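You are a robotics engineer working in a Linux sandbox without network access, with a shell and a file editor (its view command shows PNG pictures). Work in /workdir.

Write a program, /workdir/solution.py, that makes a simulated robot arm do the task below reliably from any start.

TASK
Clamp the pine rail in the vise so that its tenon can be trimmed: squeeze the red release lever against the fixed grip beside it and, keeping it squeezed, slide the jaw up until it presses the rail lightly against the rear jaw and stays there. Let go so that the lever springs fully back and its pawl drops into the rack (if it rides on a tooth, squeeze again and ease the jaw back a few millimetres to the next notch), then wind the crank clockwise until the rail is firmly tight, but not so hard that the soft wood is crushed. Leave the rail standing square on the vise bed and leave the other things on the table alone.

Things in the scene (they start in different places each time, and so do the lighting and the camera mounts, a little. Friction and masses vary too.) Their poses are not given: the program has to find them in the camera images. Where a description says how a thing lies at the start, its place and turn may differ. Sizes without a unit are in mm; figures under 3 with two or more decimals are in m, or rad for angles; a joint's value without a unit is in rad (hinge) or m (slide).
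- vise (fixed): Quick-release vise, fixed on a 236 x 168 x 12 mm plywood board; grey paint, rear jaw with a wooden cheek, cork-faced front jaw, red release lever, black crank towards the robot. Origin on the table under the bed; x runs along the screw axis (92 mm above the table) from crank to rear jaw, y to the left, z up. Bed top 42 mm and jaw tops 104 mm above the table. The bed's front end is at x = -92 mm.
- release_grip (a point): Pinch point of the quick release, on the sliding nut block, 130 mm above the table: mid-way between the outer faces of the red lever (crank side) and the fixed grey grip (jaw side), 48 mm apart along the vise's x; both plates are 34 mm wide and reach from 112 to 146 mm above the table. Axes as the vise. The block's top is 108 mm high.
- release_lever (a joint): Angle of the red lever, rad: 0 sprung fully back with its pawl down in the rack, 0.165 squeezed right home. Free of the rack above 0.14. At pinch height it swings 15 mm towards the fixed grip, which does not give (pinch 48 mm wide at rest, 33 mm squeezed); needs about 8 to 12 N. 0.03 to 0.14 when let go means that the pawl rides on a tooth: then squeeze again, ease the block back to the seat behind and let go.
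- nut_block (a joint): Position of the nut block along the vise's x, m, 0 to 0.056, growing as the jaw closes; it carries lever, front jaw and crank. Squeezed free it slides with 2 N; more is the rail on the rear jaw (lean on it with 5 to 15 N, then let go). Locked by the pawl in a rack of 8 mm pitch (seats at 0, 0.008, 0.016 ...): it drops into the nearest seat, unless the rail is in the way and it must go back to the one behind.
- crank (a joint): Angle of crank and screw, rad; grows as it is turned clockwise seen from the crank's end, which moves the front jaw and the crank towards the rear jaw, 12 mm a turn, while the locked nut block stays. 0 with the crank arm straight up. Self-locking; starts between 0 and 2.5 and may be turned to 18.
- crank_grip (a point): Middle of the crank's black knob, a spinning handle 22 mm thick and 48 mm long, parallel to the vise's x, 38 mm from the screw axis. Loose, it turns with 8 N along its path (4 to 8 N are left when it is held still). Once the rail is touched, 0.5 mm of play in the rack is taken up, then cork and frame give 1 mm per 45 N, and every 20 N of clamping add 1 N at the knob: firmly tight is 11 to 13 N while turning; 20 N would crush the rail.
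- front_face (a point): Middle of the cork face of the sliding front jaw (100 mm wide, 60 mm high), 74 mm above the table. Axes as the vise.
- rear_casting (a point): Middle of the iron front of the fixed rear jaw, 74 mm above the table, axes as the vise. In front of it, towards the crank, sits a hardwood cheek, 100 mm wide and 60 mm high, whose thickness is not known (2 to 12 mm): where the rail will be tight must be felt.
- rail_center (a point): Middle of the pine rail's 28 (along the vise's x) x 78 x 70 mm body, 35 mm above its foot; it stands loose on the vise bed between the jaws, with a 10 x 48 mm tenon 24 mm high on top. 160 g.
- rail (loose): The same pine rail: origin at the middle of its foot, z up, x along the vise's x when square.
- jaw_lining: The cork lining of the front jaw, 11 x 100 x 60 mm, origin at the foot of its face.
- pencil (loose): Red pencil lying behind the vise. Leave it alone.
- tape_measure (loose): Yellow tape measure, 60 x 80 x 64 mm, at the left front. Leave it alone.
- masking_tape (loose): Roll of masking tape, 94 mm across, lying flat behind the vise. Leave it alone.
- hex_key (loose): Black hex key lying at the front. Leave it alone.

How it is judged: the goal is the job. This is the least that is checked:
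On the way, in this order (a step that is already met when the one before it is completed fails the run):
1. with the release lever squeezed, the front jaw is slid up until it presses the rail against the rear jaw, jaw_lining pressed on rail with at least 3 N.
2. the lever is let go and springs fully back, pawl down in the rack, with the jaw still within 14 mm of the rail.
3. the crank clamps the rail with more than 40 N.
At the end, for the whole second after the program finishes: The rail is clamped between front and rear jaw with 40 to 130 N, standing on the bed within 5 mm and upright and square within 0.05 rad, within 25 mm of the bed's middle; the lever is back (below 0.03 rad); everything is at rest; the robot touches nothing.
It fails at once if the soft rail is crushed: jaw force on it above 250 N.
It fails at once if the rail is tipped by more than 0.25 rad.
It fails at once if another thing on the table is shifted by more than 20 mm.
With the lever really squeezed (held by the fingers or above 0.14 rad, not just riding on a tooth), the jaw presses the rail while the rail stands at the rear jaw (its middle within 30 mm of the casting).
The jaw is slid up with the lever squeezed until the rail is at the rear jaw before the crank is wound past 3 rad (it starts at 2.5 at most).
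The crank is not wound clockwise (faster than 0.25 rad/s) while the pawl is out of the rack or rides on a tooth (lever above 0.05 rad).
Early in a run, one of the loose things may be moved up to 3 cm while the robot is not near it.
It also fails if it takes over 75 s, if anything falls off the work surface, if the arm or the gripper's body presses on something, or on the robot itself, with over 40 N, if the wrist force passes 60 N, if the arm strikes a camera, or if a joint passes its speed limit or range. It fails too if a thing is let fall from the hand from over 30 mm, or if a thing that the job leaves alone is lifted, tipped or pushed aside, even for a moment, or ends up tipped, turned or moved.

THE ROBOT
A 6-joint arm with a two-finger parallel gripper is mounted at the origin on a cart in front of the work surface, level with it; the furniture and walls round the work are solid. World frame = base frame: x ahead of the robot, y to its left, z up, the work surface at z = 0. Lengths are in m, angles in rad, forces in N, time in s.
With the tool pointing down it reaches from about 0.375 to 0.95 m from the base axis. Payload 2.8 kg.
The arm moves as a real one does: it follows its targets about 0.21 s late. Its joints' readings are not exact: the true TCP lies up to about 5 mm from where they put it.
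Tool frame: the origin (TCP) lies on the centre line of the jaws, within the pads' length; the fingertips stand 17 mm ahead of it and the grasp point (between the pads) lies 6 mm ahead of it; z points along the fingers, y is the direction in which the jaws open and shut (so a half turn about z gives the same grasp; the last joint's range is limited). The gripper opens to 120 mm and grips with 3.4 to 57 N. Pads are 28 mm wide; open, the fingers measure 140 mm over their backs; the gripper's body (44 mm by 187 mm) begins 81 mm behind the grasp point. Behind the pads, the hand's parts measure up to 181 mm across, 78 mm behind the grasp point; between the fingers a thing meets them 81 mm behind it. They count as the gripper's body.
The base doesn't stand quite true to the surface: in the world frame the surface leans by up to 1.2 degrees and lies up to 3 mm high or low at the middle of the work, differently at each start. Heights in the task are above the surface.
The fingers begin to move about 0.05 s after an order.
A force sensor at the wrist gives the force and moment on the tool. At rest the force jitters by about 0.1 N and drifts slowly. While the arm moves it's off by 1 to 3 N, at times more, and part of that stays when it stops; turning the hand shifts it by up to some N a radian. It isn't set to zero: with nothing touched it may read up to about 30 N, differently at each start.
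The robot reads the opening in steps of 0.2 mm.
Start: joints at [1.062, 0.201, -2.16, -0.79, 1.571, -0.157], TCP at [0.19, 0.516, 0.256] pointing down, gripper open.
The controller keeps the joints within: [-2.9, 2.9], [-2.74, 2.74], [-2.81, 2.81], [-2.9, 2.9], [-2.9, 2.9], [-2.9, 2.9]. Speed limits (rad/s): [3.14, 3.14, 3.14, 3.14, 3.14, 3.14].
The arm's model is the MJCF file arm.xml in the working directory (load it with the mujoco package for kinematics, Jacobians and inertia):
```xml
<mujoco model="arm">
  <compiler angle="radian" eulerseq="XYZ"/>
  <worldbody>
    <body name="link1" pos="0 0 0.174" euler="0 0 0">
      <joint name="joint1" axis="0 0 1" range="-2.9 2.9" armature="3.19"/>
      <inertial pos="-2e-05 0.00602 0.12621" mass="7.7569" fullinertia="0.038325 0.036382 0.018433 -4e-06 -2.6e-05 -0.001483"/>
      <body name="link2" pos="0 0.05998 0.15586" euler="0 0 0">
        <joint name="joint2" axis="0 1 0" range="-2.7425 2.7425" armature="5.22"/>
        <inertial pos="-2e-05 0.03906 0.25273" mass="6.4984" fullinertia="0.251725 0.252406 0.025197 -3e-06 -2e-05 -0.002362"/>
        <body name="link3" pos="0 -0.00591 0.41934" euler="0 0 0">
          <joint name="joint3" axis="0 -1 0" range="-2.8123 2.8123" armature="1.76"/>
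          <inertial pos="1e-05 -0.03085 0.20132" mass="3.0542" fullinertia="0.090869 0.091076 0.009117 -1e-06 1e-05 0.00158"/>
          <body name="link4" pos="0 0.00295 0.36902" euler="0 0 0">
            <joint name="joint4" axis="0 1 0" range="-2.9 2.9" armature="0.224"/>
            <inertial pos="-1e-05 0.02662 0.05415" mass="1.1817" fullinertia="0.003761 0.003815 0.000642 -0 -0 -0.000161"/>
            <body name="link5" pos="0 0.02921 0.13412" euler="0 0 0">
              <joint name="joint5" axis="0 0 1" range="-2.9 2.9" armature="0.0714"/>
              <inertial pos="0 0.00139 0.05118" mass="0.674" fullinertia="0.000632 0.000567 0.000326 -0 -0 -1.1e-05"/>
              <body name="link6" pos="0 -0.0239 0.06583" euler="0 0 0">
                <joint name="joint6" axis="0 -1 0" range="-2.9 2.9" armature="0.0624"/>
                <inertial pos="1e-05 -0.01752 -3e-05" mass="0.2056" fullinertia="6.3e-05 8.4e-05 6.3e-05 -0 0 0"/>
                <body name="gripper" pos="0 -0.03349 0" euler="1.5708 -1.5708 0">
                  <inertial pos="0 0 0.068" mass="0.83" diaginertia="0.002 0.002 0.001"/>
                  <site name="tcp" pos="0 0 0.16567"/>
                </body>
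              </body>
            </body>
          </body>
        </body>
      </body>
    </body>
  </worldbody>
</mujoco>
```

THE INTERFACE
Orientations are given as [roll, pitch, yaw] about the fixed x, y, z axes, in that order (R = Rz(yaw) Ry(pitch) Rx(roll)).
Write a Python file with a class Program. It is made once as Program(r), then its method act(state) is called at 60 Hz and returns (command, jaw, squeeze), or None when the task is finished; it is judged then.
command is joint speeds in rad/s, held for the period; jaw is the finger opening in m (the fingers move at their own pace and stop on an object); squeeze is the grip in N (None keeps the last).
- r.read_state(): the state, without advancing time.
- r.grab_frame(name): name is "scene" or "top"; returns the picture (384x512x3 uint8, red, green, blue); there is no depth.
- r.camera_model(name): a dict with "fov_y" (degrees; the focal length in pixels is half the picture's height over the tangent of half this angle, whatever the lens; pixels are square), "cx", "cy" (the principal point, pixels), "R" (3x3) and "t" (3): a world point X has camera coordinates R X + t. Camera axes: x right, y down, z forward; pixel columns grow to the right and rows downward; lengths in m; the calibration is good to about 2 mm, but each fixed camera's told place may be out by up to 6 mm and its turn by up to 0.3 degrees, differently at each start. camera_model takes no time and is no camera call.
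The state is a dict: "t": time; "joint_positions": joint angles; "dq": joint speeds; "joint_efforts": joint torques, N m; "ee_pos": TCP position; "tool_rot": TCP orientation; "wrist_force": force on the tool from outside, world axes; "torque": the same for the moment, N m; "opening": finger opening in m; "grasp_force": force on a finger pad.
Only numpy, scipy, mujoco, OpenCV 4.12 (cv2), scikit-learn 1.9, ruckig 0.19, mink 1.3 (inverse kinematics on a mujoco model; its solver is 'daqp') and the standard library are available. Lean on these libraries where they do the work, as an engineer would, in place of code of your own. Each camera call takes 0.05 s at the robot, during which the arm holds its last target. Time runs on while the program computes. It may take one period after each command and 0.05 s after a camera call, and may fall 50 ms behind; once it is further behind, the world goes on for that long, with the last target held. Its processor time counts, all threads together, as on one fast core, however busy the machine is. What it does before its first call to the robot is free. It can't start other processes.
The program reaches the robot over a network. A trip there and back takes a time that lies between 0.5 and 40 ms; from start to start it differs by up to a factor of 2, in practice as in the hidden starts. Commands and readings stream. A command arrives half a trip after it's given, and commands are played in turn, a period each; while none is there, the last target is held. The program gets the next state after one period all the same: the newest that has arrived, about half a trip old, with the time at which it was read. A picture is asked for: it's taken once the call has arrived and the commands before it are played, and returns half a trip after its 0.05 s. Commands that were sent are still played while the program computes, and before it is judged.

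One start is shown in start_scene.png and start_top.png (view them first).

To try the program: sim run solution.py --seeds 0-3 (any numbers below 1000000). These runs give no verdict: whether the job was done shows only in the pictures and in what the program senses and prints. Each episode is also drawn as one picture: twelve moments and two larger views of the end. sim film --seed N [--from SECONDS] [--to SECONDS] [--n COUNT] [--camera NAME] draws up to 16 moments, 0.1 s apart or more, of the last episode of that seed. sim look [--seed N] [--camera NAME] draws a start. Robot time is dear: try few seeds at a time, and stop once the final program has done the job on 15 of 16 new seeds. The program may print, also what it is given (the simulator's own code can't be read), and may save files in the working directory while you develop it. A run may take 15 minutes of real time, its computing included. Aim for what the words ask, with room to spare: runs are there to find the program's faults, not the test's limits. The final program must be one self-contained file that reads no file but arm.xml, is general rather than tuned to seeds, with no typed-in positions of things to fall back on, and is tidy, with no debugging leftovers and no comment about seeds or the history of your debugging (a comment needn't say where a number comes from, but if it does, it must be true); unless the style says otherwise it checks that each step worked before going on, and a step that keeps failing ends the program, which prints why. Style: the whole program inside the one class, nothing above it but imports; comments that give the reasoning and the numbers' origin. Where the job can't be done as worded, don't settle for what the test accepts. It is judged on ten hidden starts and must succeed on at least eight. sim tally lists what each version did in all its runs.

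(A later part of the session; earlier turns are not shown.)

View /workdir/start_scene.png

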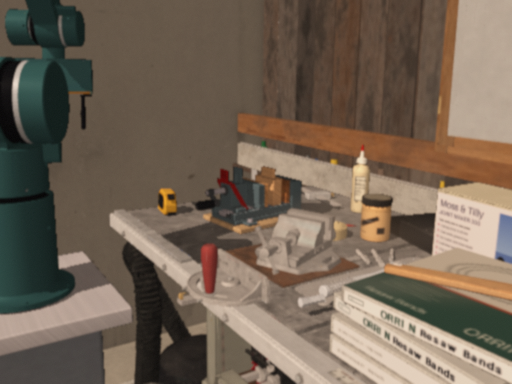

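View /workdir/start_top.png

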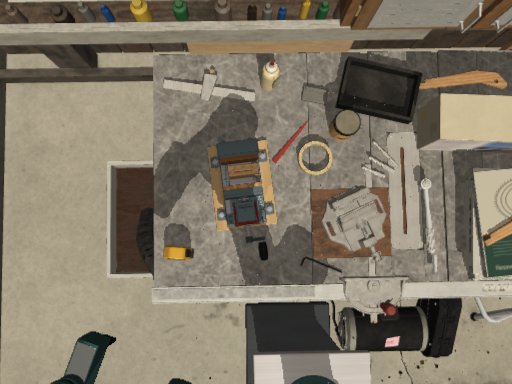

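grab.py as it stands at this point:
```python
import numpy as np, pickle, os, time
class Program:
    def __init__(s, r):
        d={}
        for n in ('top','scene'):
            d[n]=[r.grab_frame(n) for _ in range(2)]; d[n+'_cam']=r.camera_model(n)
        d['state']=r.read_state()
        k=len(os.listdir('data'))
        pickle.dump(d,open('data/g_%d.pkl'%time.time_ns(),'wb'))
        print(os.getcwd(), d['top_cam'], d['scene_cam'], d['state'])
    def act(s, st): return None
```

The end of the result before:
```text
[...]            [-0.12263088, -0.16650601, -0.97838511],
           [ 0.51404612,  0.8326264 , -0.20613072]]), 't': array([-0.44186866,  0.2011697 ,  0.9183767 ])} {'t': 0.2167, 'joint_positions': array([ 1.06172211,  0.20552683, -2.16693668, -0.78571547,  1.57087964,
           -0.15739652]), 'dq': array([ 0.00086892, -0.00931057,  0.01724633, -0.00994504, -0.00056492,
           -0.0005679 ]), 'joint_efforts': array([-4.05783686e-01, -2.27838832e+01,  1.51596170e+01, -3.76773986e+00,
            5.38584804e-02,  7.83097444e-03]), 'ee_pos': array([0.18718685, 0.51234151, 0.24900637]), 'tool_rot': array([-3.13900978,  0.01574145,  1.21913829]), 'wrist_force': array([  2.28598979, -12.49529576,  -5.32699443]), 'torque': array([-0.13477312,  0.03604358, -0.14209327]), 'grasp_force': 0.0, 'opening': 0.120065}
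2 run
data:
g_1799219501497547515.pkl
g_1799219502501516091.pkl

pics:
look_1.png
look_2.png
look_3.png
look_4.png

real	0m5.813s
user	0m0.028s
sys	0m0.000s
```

```bash
cd /workdir; sed -i '/print(/d' grab.py; sim run grab.py --seeds 2-15 | tail -3; cat > /tmp/load.py <<'E'
import numpy as np, pickle, glob, cv2
D=[pickle.load(open(f,'rb')) for f in sorted(glob.glob('/workdir/data/g_*.pkl'))]
def proj(c,X):
    f=192/np.tan(np.radians(c['fov_y'])/2); P=np.asarray(X)@c['R'].T+c['t']
    return np.stack([c['cx']+f*P[...,0]/P[...,2],c['cy']+f*P[...,1]/P[...,2]],-1)
def ortho(d,z,x0,x1,y0,y1,res=0.001,cam='top'):
    xs=np.arange(x1,x0,-res);ys=np.arange(y1,y0,-res)
    X,Y=np.meshgrid(xs,ys,indexing='ij')
    uv=proj(d[cam+'_cam'],np.stack([X,Y,X*0+z],-1)).astype('f4')
    im=np.mean(d[cam],0).astype('u1')
    return cv2.remap(im,uv[...,0],uv[...,1],cv2.INTER_CUBIC)
E
python - <<'E'
exec(open('/tmp/load.py').read())
T=[ortho(d,0.012,0.35,0.85,0.0,0.42)[...,::-1] for d in D]
cv2.imwrite('/tmp/a.png',np.vstack([np.hstack(T[i:i+4]) for i in range(0,16,4)]))
T=[cv2.resize(d['scene'][0][145:255,150:310,::-1],None,fx=3,fy=3,interpolation=cv2.INTER_CUBIC) for d in D]
cv2.imwrite('/tmp/b.png',np.vstack([np.hstack(T[i:i+4]) for i in range(0,16,4)]))
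for d in D[:4]:
  for n in('top','scene'):
    c=d[n+'_cam'];print(n,-c['R'].T@c['t'], np.std(d[n][0].astype(float)-d[n][1]))
E
```

View /tmp/a.png

View /tmp/b.png

```text
seed 15: ran (1.52 s)
  peaks (forces smoothed over 0.04 s; joint_speed as a share of its limit): {'wrist_N': 1.15, 'joint_speed': 0.01}
14 run
top [0.50613238 0.17573781 1.40624958] 0.9631717332053014
scene [-0.07229341 -0.96456951  0.37883009] 1.294839830907663
top [0.48357167 0.16917408 1.4117815 ] 1.1642037404519676
scene [-0.09451238 -0.9873695   0.35378995] 1.1648146944414015
top [0.45607454 0.15803844 1.42306576] 1.0774044063023729
scene [-0.09697669 -0.9740831   0.35362014] 1.1859768065713108
top [0.46408891 0.14679271 1.43209472] 1.096045981065522
scene [-0.1005783 -0.9886912  0.353183 ] 1.2413551417028834
```

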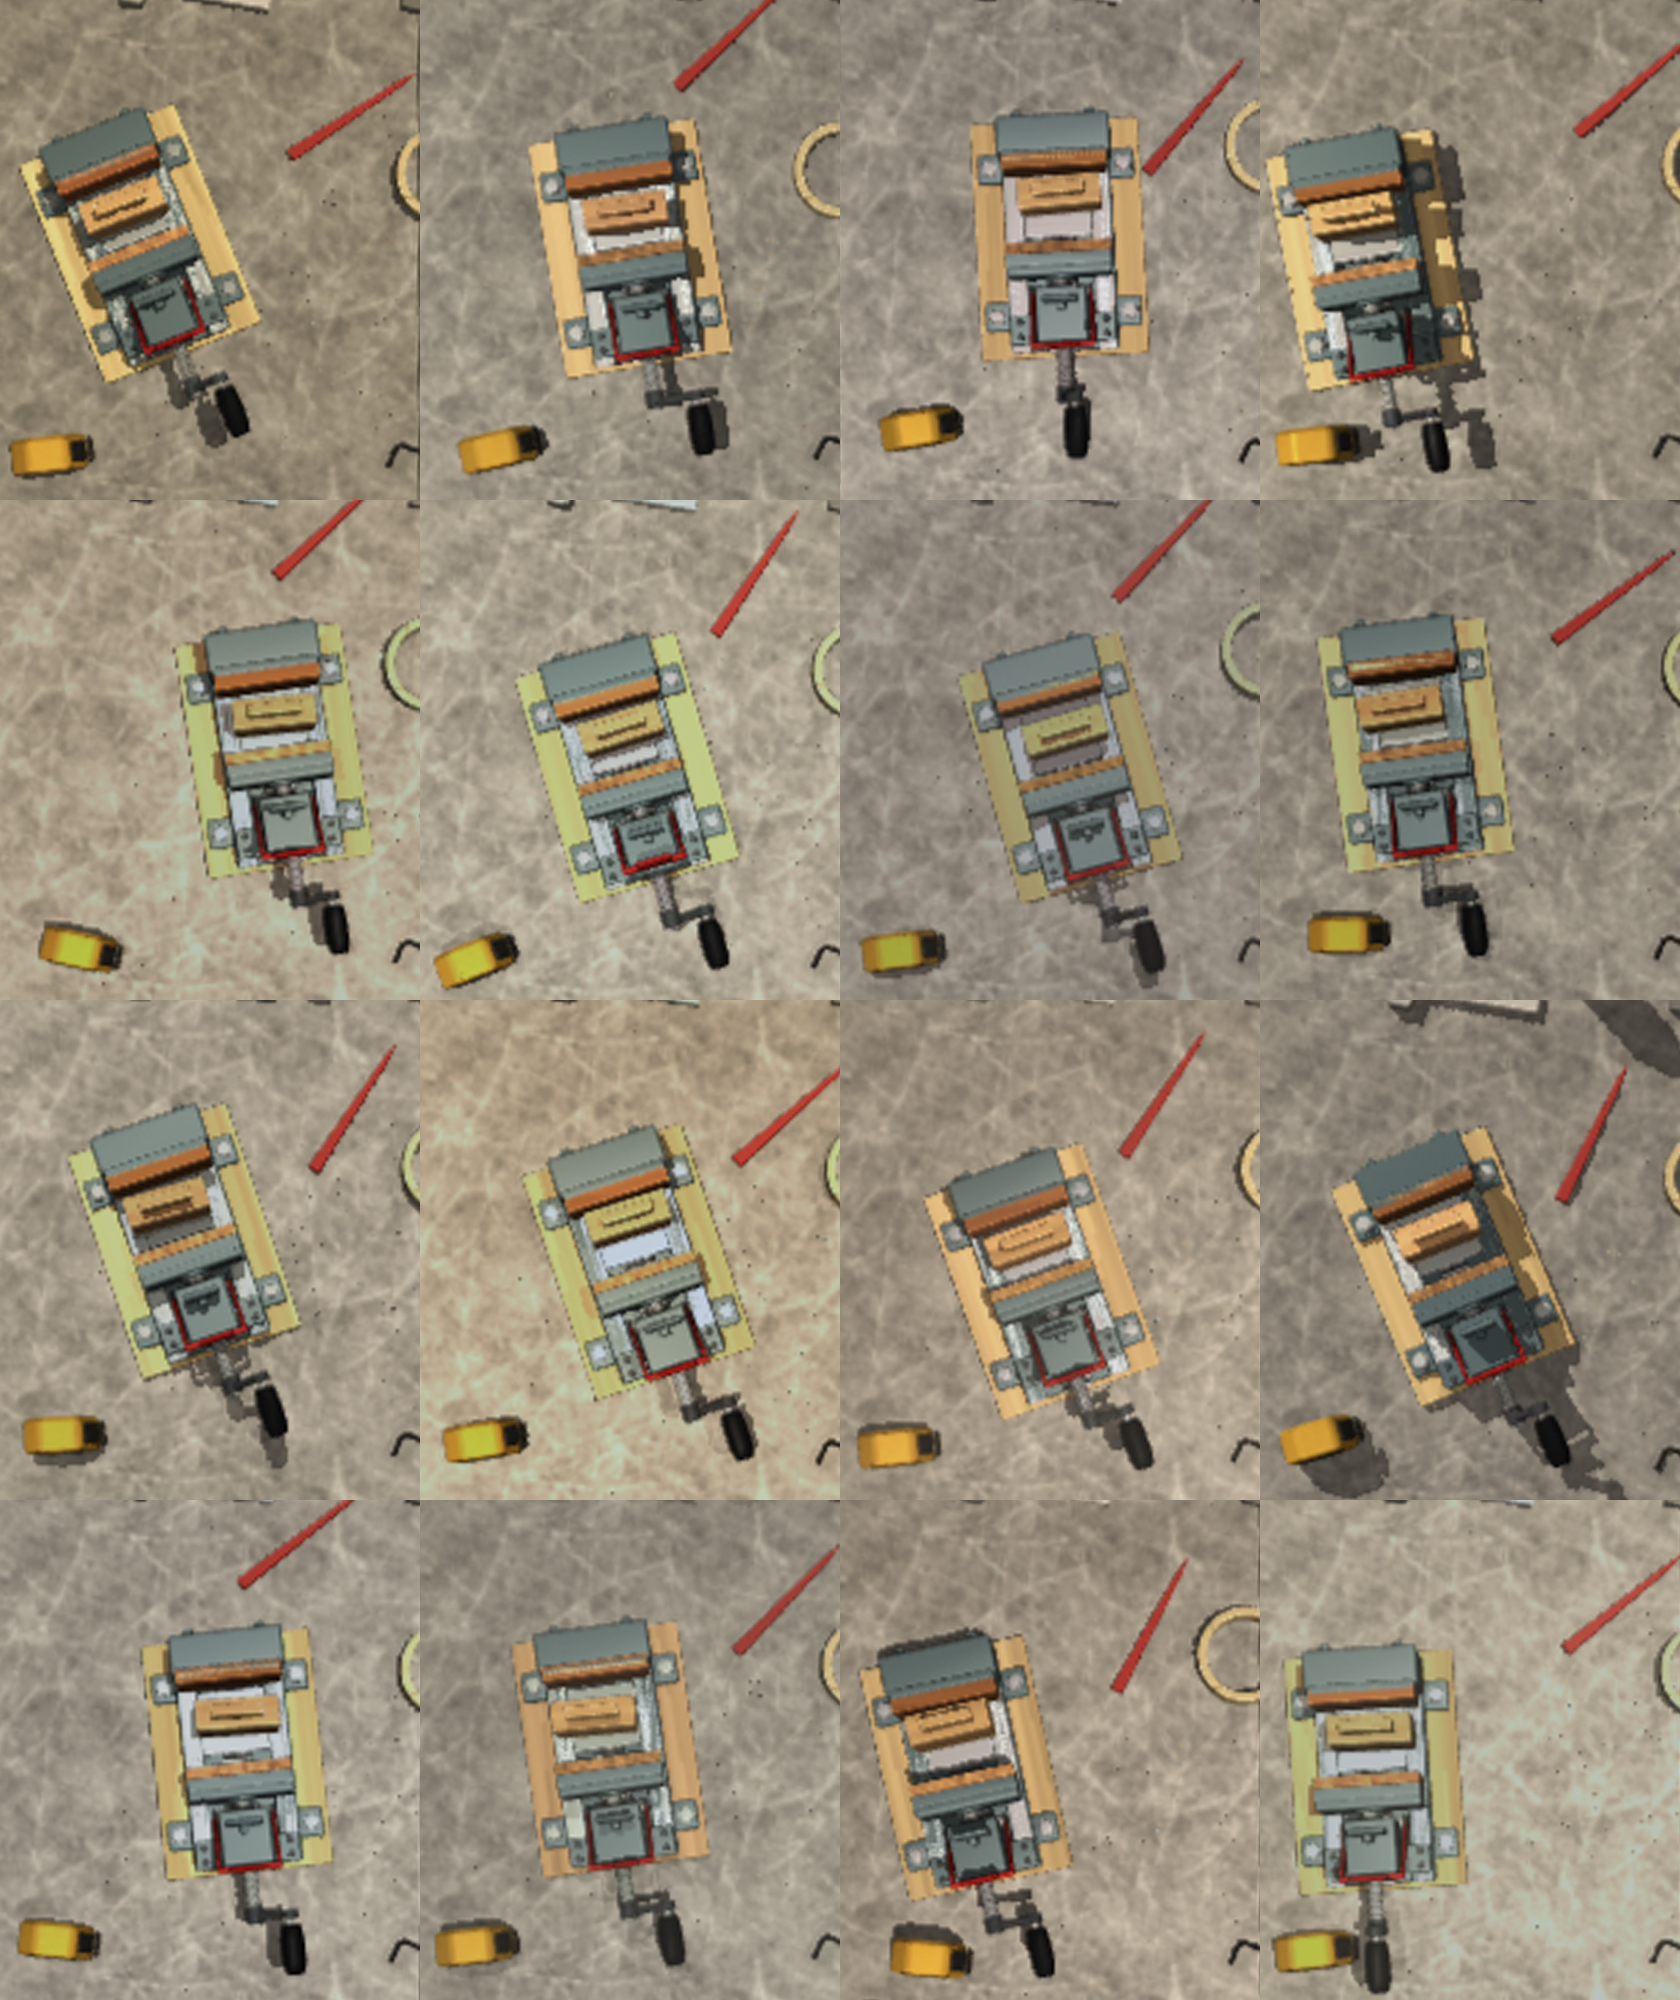

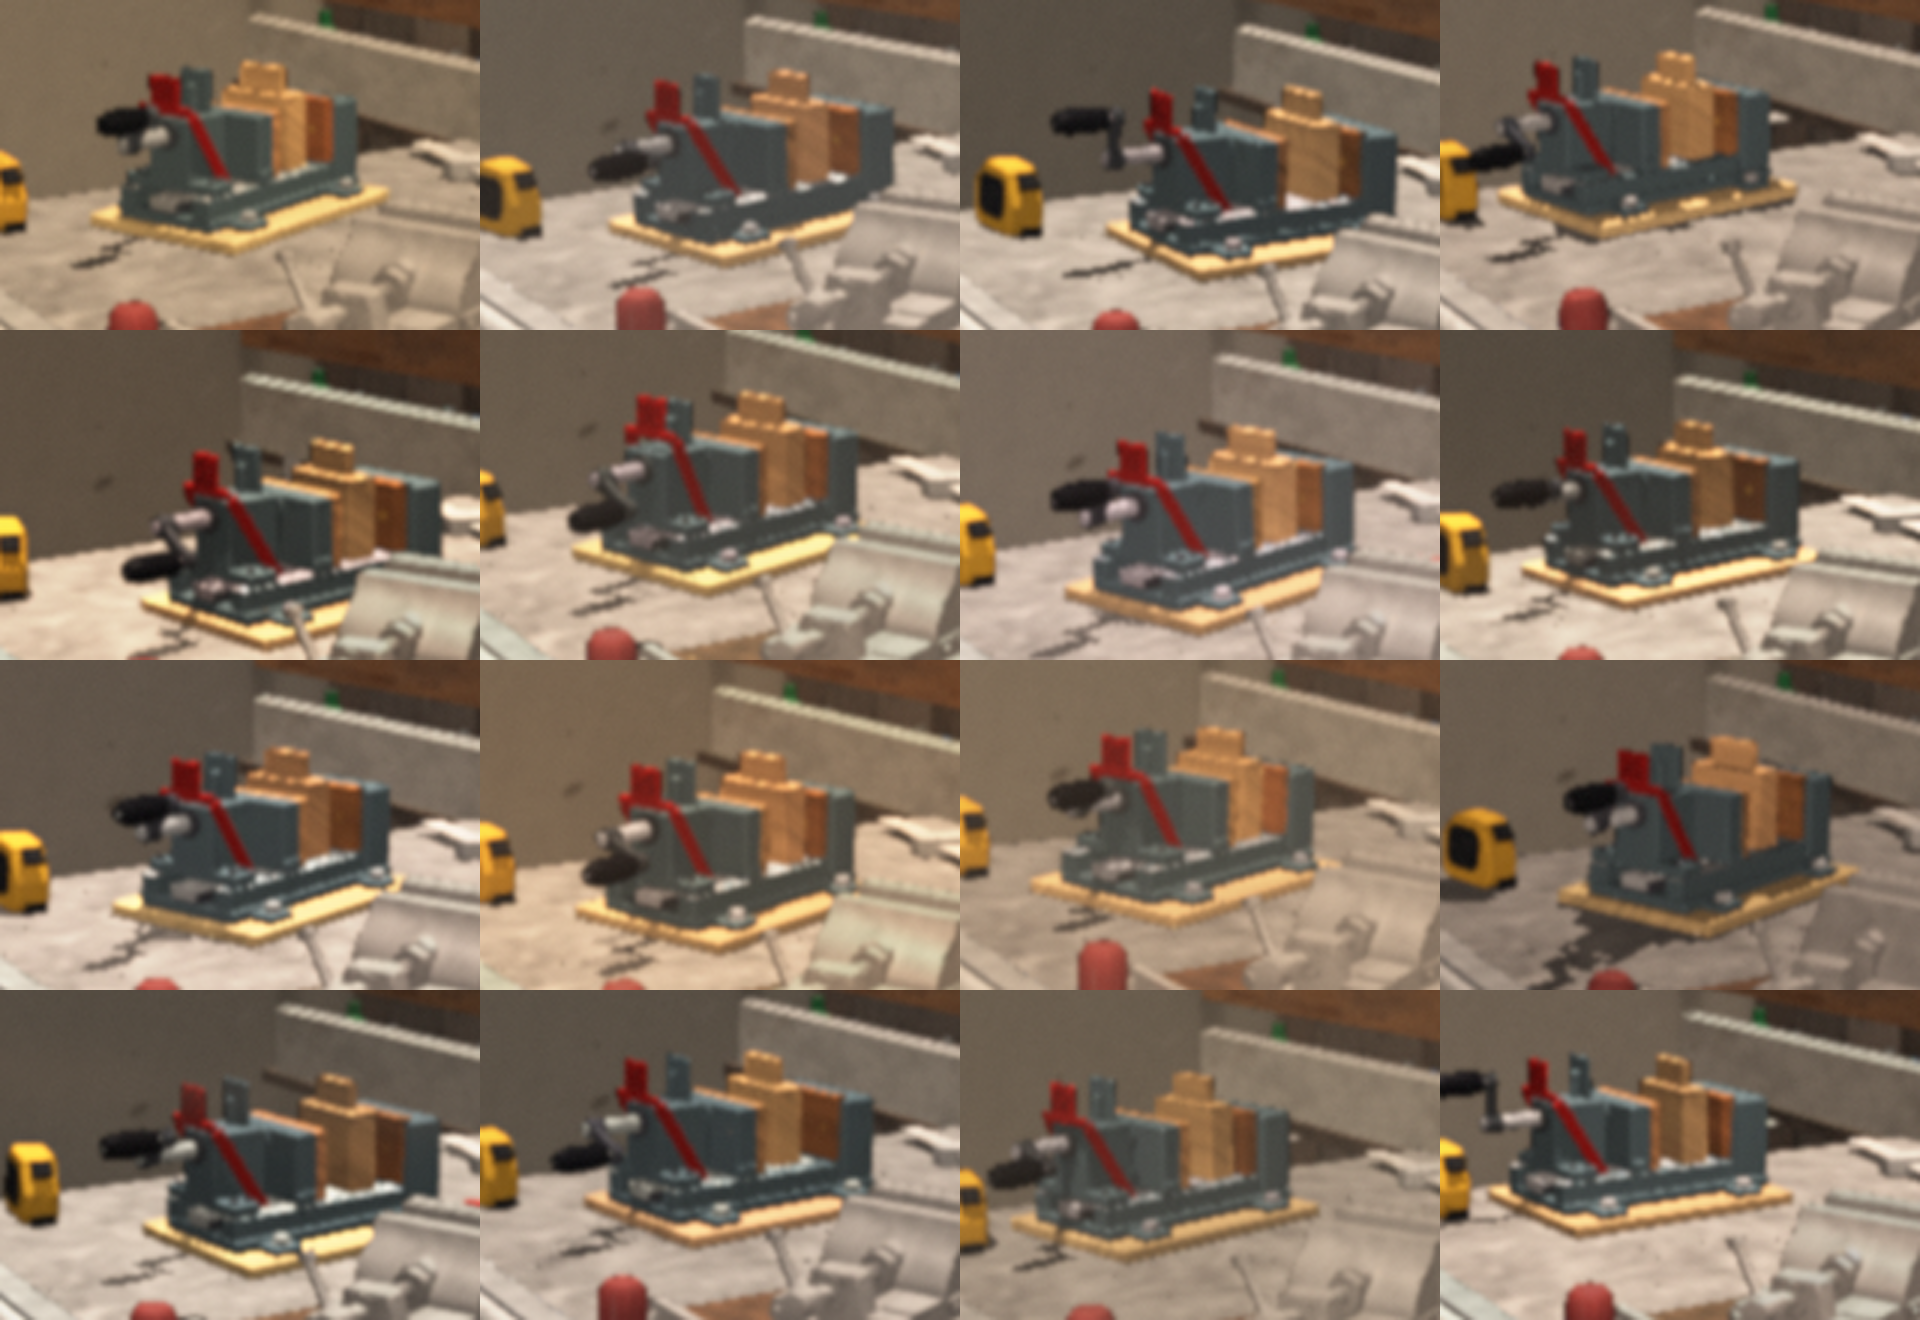

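```bash
cd /workdir; cat > /tmp/fit.py <<'E'
exec(open('/tmp/load.py').read())
import time
from scipy import optimize, ndimage
def chroma(im):
    L=np.log(im.astype('f4')+8)
    warm=(L[...,0]+L[...,1])/2-L[...,2]; red=L[...,0]-L[...,1]
    return warm,red
T=[];U=[]
for d in D:
    o=ortho(d,0.012,0.35,0.85,0.0,0.42,0.002)
    w,r=chroma(o); w-=np.median(w); r-=np.median(r)
    T.append(np.hstack([np.clip(128+w*200,0,255),np.clip(128+r*300,0,255)]))
cv2.imwrite('/tmp/a.png',np.vstack([np.hstack(T[i:i+4]) for i in range(0,16,4)]))
E
python /tmp/fit.py
for s in $(seq 100 139); do sim look --seed $s --camera top >/dev/null; done; python - <<'E'
import cv2,numpy as np
T=[cv2.resize(cv2.imread('/workdir/pics/look_%d.png'%i)[110:300,150:310],None,fx=1.5,fy=1.5) for i in range(5,45)]
cv2.imwrite('/tmp/b.png',np.vstack([np.hstack(T[i:i+8]) for i in range(0,40,8)]))
E
```

View /tmp/a.png

View /tmp/b.png

```text
[ WARN:0@0.341] global loadsave.cpp:1063 imwrite_ Unsupported depth image for selected encoder is fallbacked to CV_8U.
```

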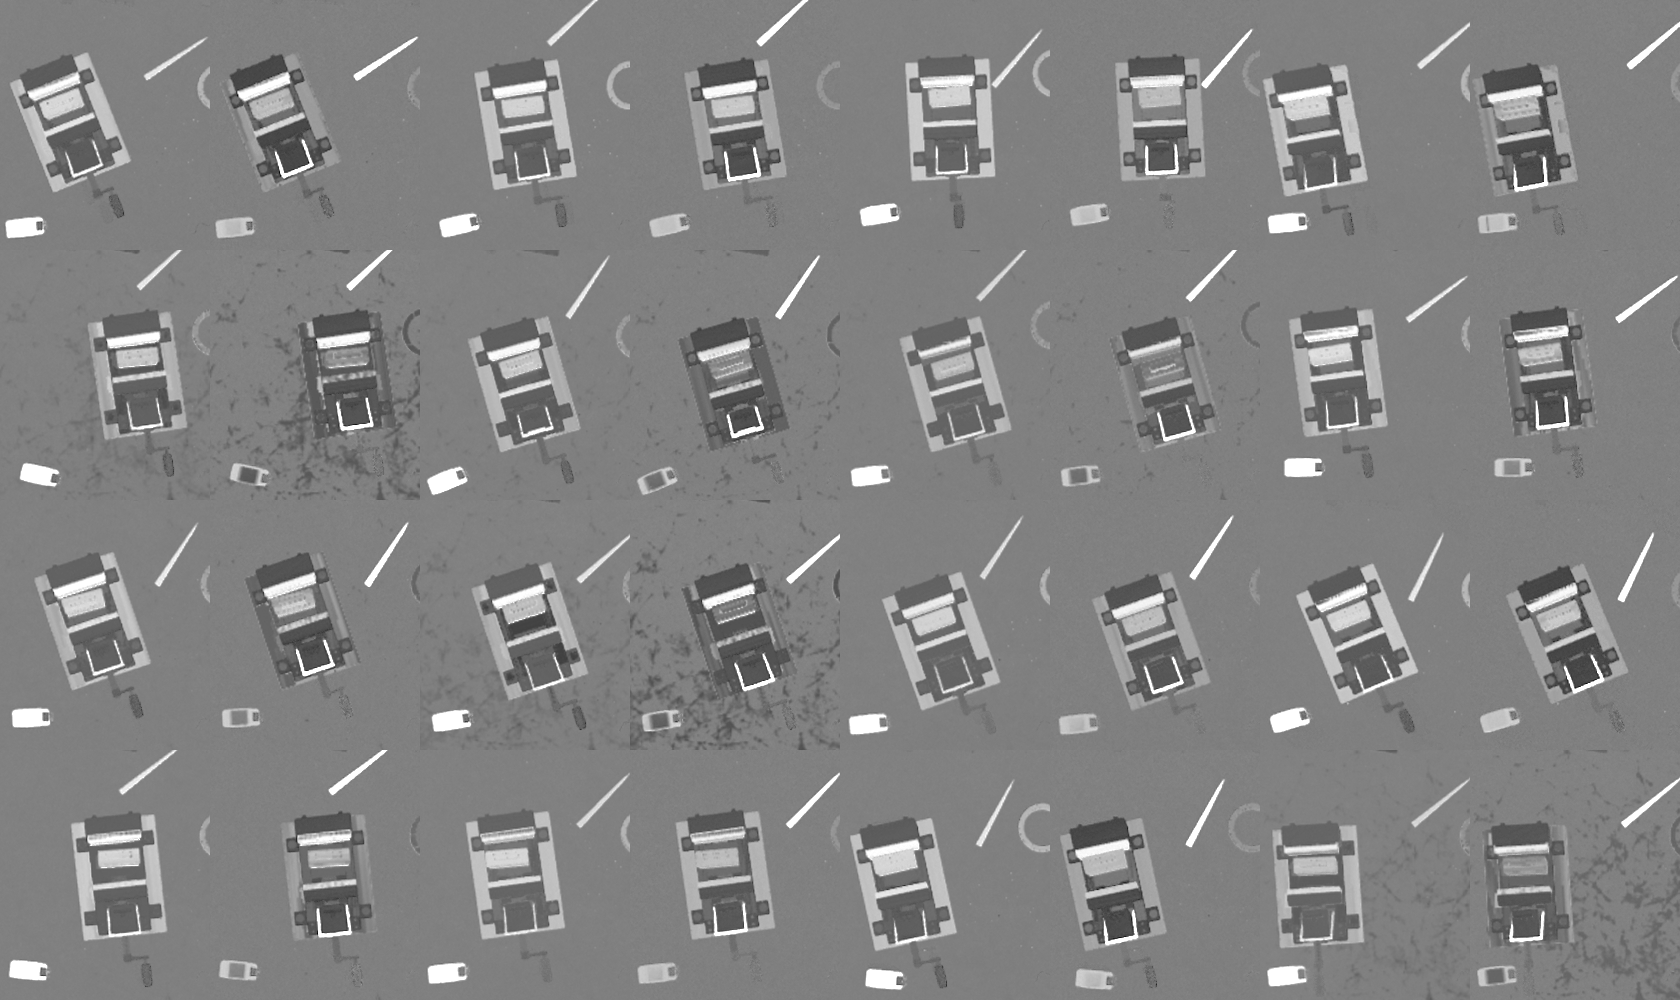

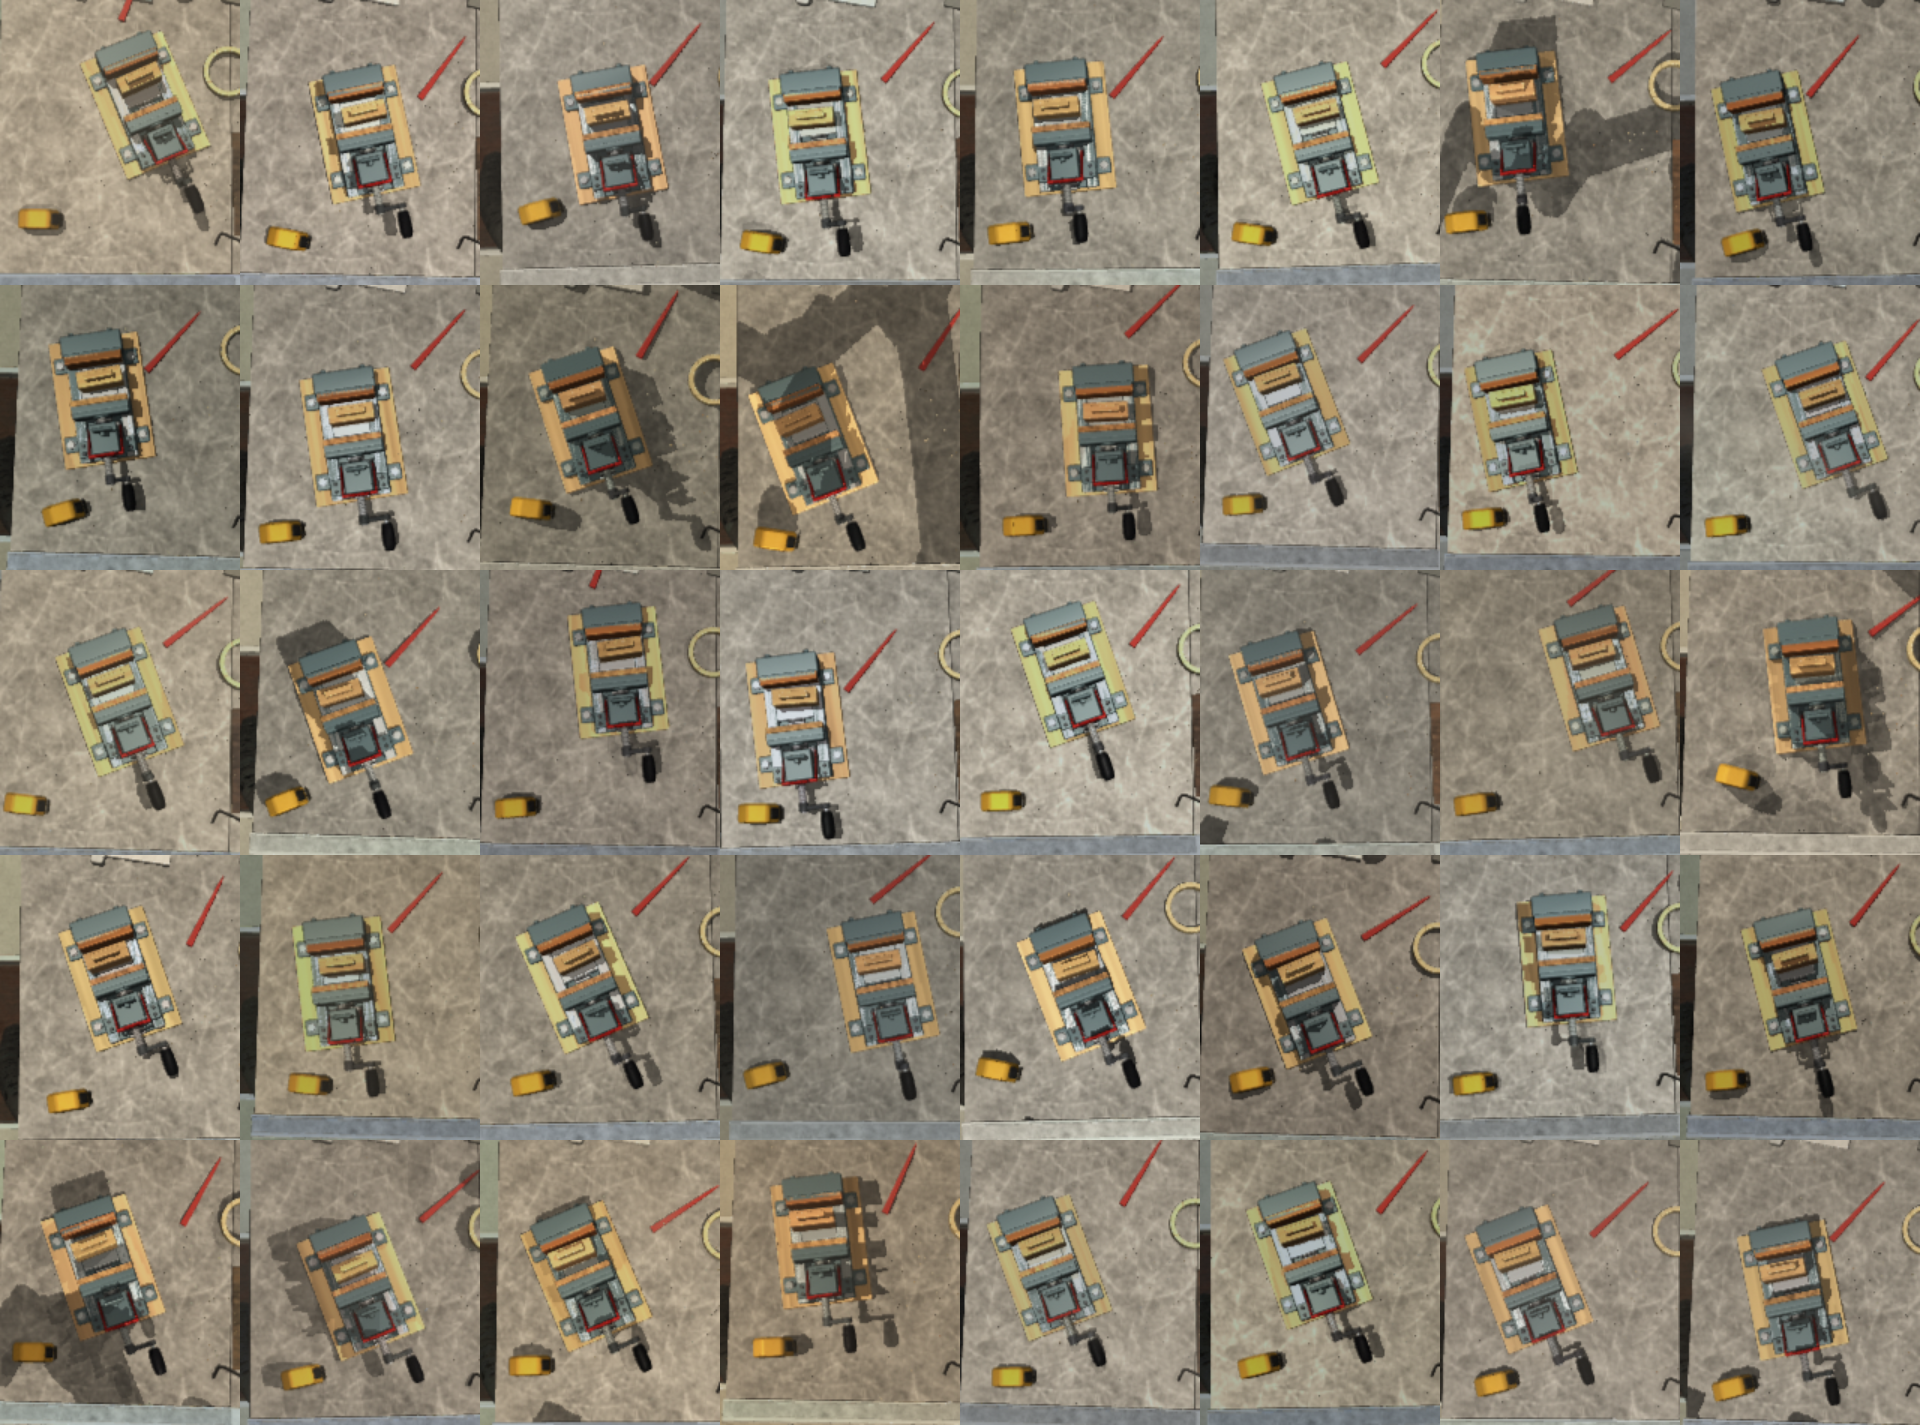

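```bash
cd /workdir; cat > /tmp/fit.py <<'E'
exec(open('/tmp/load.py').read())
import time
from scipy import optimize, ndimage
def chroma(im):
    L=np.log(im.astype('f4')+8)
    return (L[...,0]+L[...,1])/2-L[...,2], L[...,0]-L[...,1]
def samp(m,c,X):
    uv=proj(c,X); return ndimage.map_coordinates(m,[uv[...,1],uv[...,0]],order=1,mode='nearest')
def W(p,L):
    c,s=np.cos(p[2]),np.sin(p[2]); return np.asarray(L)@np.array([[c,s,0],[-s,c,0],[0,0,1]])+[p[0],p[1],0]
def grid(x,y,z): return np.stack(np.meshgrid(x,y,z,indexing='ij'),-1).reshape(-1,3)
def board(d):
    im=np.mean(d['top'],0); c=d['top_cam']; w,r=chroma(im)
    res=.004; xs=np.arange(.3,1.0,res); ys=np.arange(-.45,.55,res)
    o=samp(w,c,grid(xs,ys,[.012])).reshape(len(xs),-1); m=np.median(o); o=np.clip(o-m,-.25,.25).astype('f4')
    g=np.arange(-38,39)*res; X,Y=np.meshgrid(g,g,indexing='ij'); best=(-1,)
    for yaw in np.arange(-.8,.81,.08):
        u=X*np.cos(yaw)+Y*np.sin(yaw); v=abs(-X*np.sin(yaw)+Y*np.cos(yaw))
        t=np.where((abs(u)<.118)&(v<.084),np.where(v>.054,1,np.where((u<-.03)|(u>.085),-1,0)),0).astype('f4')
        s=cv2.matchTemplate(o,t,cv2.TM_CCOEFF_NORMED); _,mx,_,(j,i)=cv2.minMaxLoc(s)
        if mx>best[0]: best=(mx,xs[i+38],ys[j+38],yaw)
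    w=np.clip(w-m,0,.3)
    e=np.vstack([grid(np.linspace(-.112,.112,60),[-.084,.084],[.012]),grid([-.118,.118],np.r_[-.08:-.06:6j,.06:.08:6j],[.012])])
    n=np.where(abs(e[:,:2])>[.117,.083],np.sign(e[:,:2]),0); n=np.c_[n,0*n[:,0]]
    def cost(p): return -np.mean([samp(w,c,W(p,e-k*n))-samp(w,c,W(p,e+k*n)) for k in (.0015,.003,.005)])
    p0=np.array(best[1:]); o=optimize.minimize(cost,p0,method='Nelder-Mead',options=dict(initial_simplex=p0+np.vstack([np.zeros(3),np.diag([.004,.004,.04])]),xatol=1e-4,fatol=1e-4))
    return o.x,best[0],-o.fun
if __name__=='__main__':
  T=[];S=[]
  for d in D:
    t=time.time();p,a,b=board(d);print(p.round(4),round(a,2),round(b,2),round(time.time()-t,2))
    im=np.mean(d['top'],0).astype('f4')
    G=grid(np.arange(.13,-.25,-.0005),np.arange(.1,-.1,-.0005),[.104]).reshape(760,400,3)
    uv=proj(d['top_cam'],W(p,G)).astype('f4');T.append(cv2.remap(im,uv[...,0],uv[...,1],cv2.INTER_CUBIC)[...,::-1].clip(0,255).astype('u1').copy())
    for k in range(60,760,100): cv2.line(T[-1],(0,k),(400,k),(255,255,0),1)
    cv2.line(T[-1],(200,0),(200,760),(255,255,0),1)
    im=np.mean(d['scene'],0).astype('f4')
    G=grid(np.arange(-.25,.13,.0005),[0],np.arange(.17,0,-.0005)).reshape(760,340,3).transpose(1,0,2)
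    uv=proj(d['scene_cam'],W(p,G)).astype('f4');S.append(cv2.remap(im,uv[...,0],uv[...,1],cv2.INTER_CUBIC)[...,::-1].clip(0,255).astype('u1').copy())
    for k in range(100,760,100): cv2.line(S[-1],(k,0),(k,340),(255,255,0),1)
    for z in (.146,.092): cv2.line(S[-1],(0,int((.17-z)*2000)),(760,int((.17-z)*2000)),(255,255,0),1)
  T=[T[i] for i in (1,2,3,4,5,6,10,12,14,15)];S=[S[i] for i in (1,2,3,4,5,6,10,15)]
  cv2.imwrite('/tmp/a.png',np.vstack([np.hstack(T[i:i+5]) for i in range(0,10,5)]))
  cv2.imwrite('/tmp/b.png',np.vstack([np.hstack(S[i:i+2]) for i in range(0,8,2)]))
E
python /tmp/fit.py
```

View /tmp/a.png

View /tmp/b.png

```text
[0.6061 0.2802 0.3813] 0.58 0.25 0.06
[0.6014 0.2095 0.1638] 0.58 0.25 0.03
[0.6113 0.2004 0.0543] 0.56 0.26 0.03
[0.5899 0.3101 0.1857] 0.57 0.24 0.03
[0.5995 0.1459 0.1471] 0.53 0.18 0.03
[0.5822 0.2124 0.2823] 0.53 0.2 0.04
[0.5821 0.1898 0.2735] 0.56 0.22 0.03
[0.6048 0.2641 0.1323] 0.58 0.21 0.03
[0.6086 0.2357 0.3275] 0.56 0.21 0.03
[0.5884 0.2011 0.325 ] 0.54 0.19 0.03
[0.5689 0.2182 0.3441] 0.56 0.25 0.03
[0.5834 0.2267 0.3937] 0.63 0.26 0.04
[0.5958 0.1829 0.1083] 0.59 0.26 0.03
[0.6003 0.2302 0.1397] 0.59 0.25 0.05
[0.5822 0.2942 0.2168] 0.59 0.26 0.05
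[0.578  0.3047 0.0673] 0.53 0.22 0.03
```

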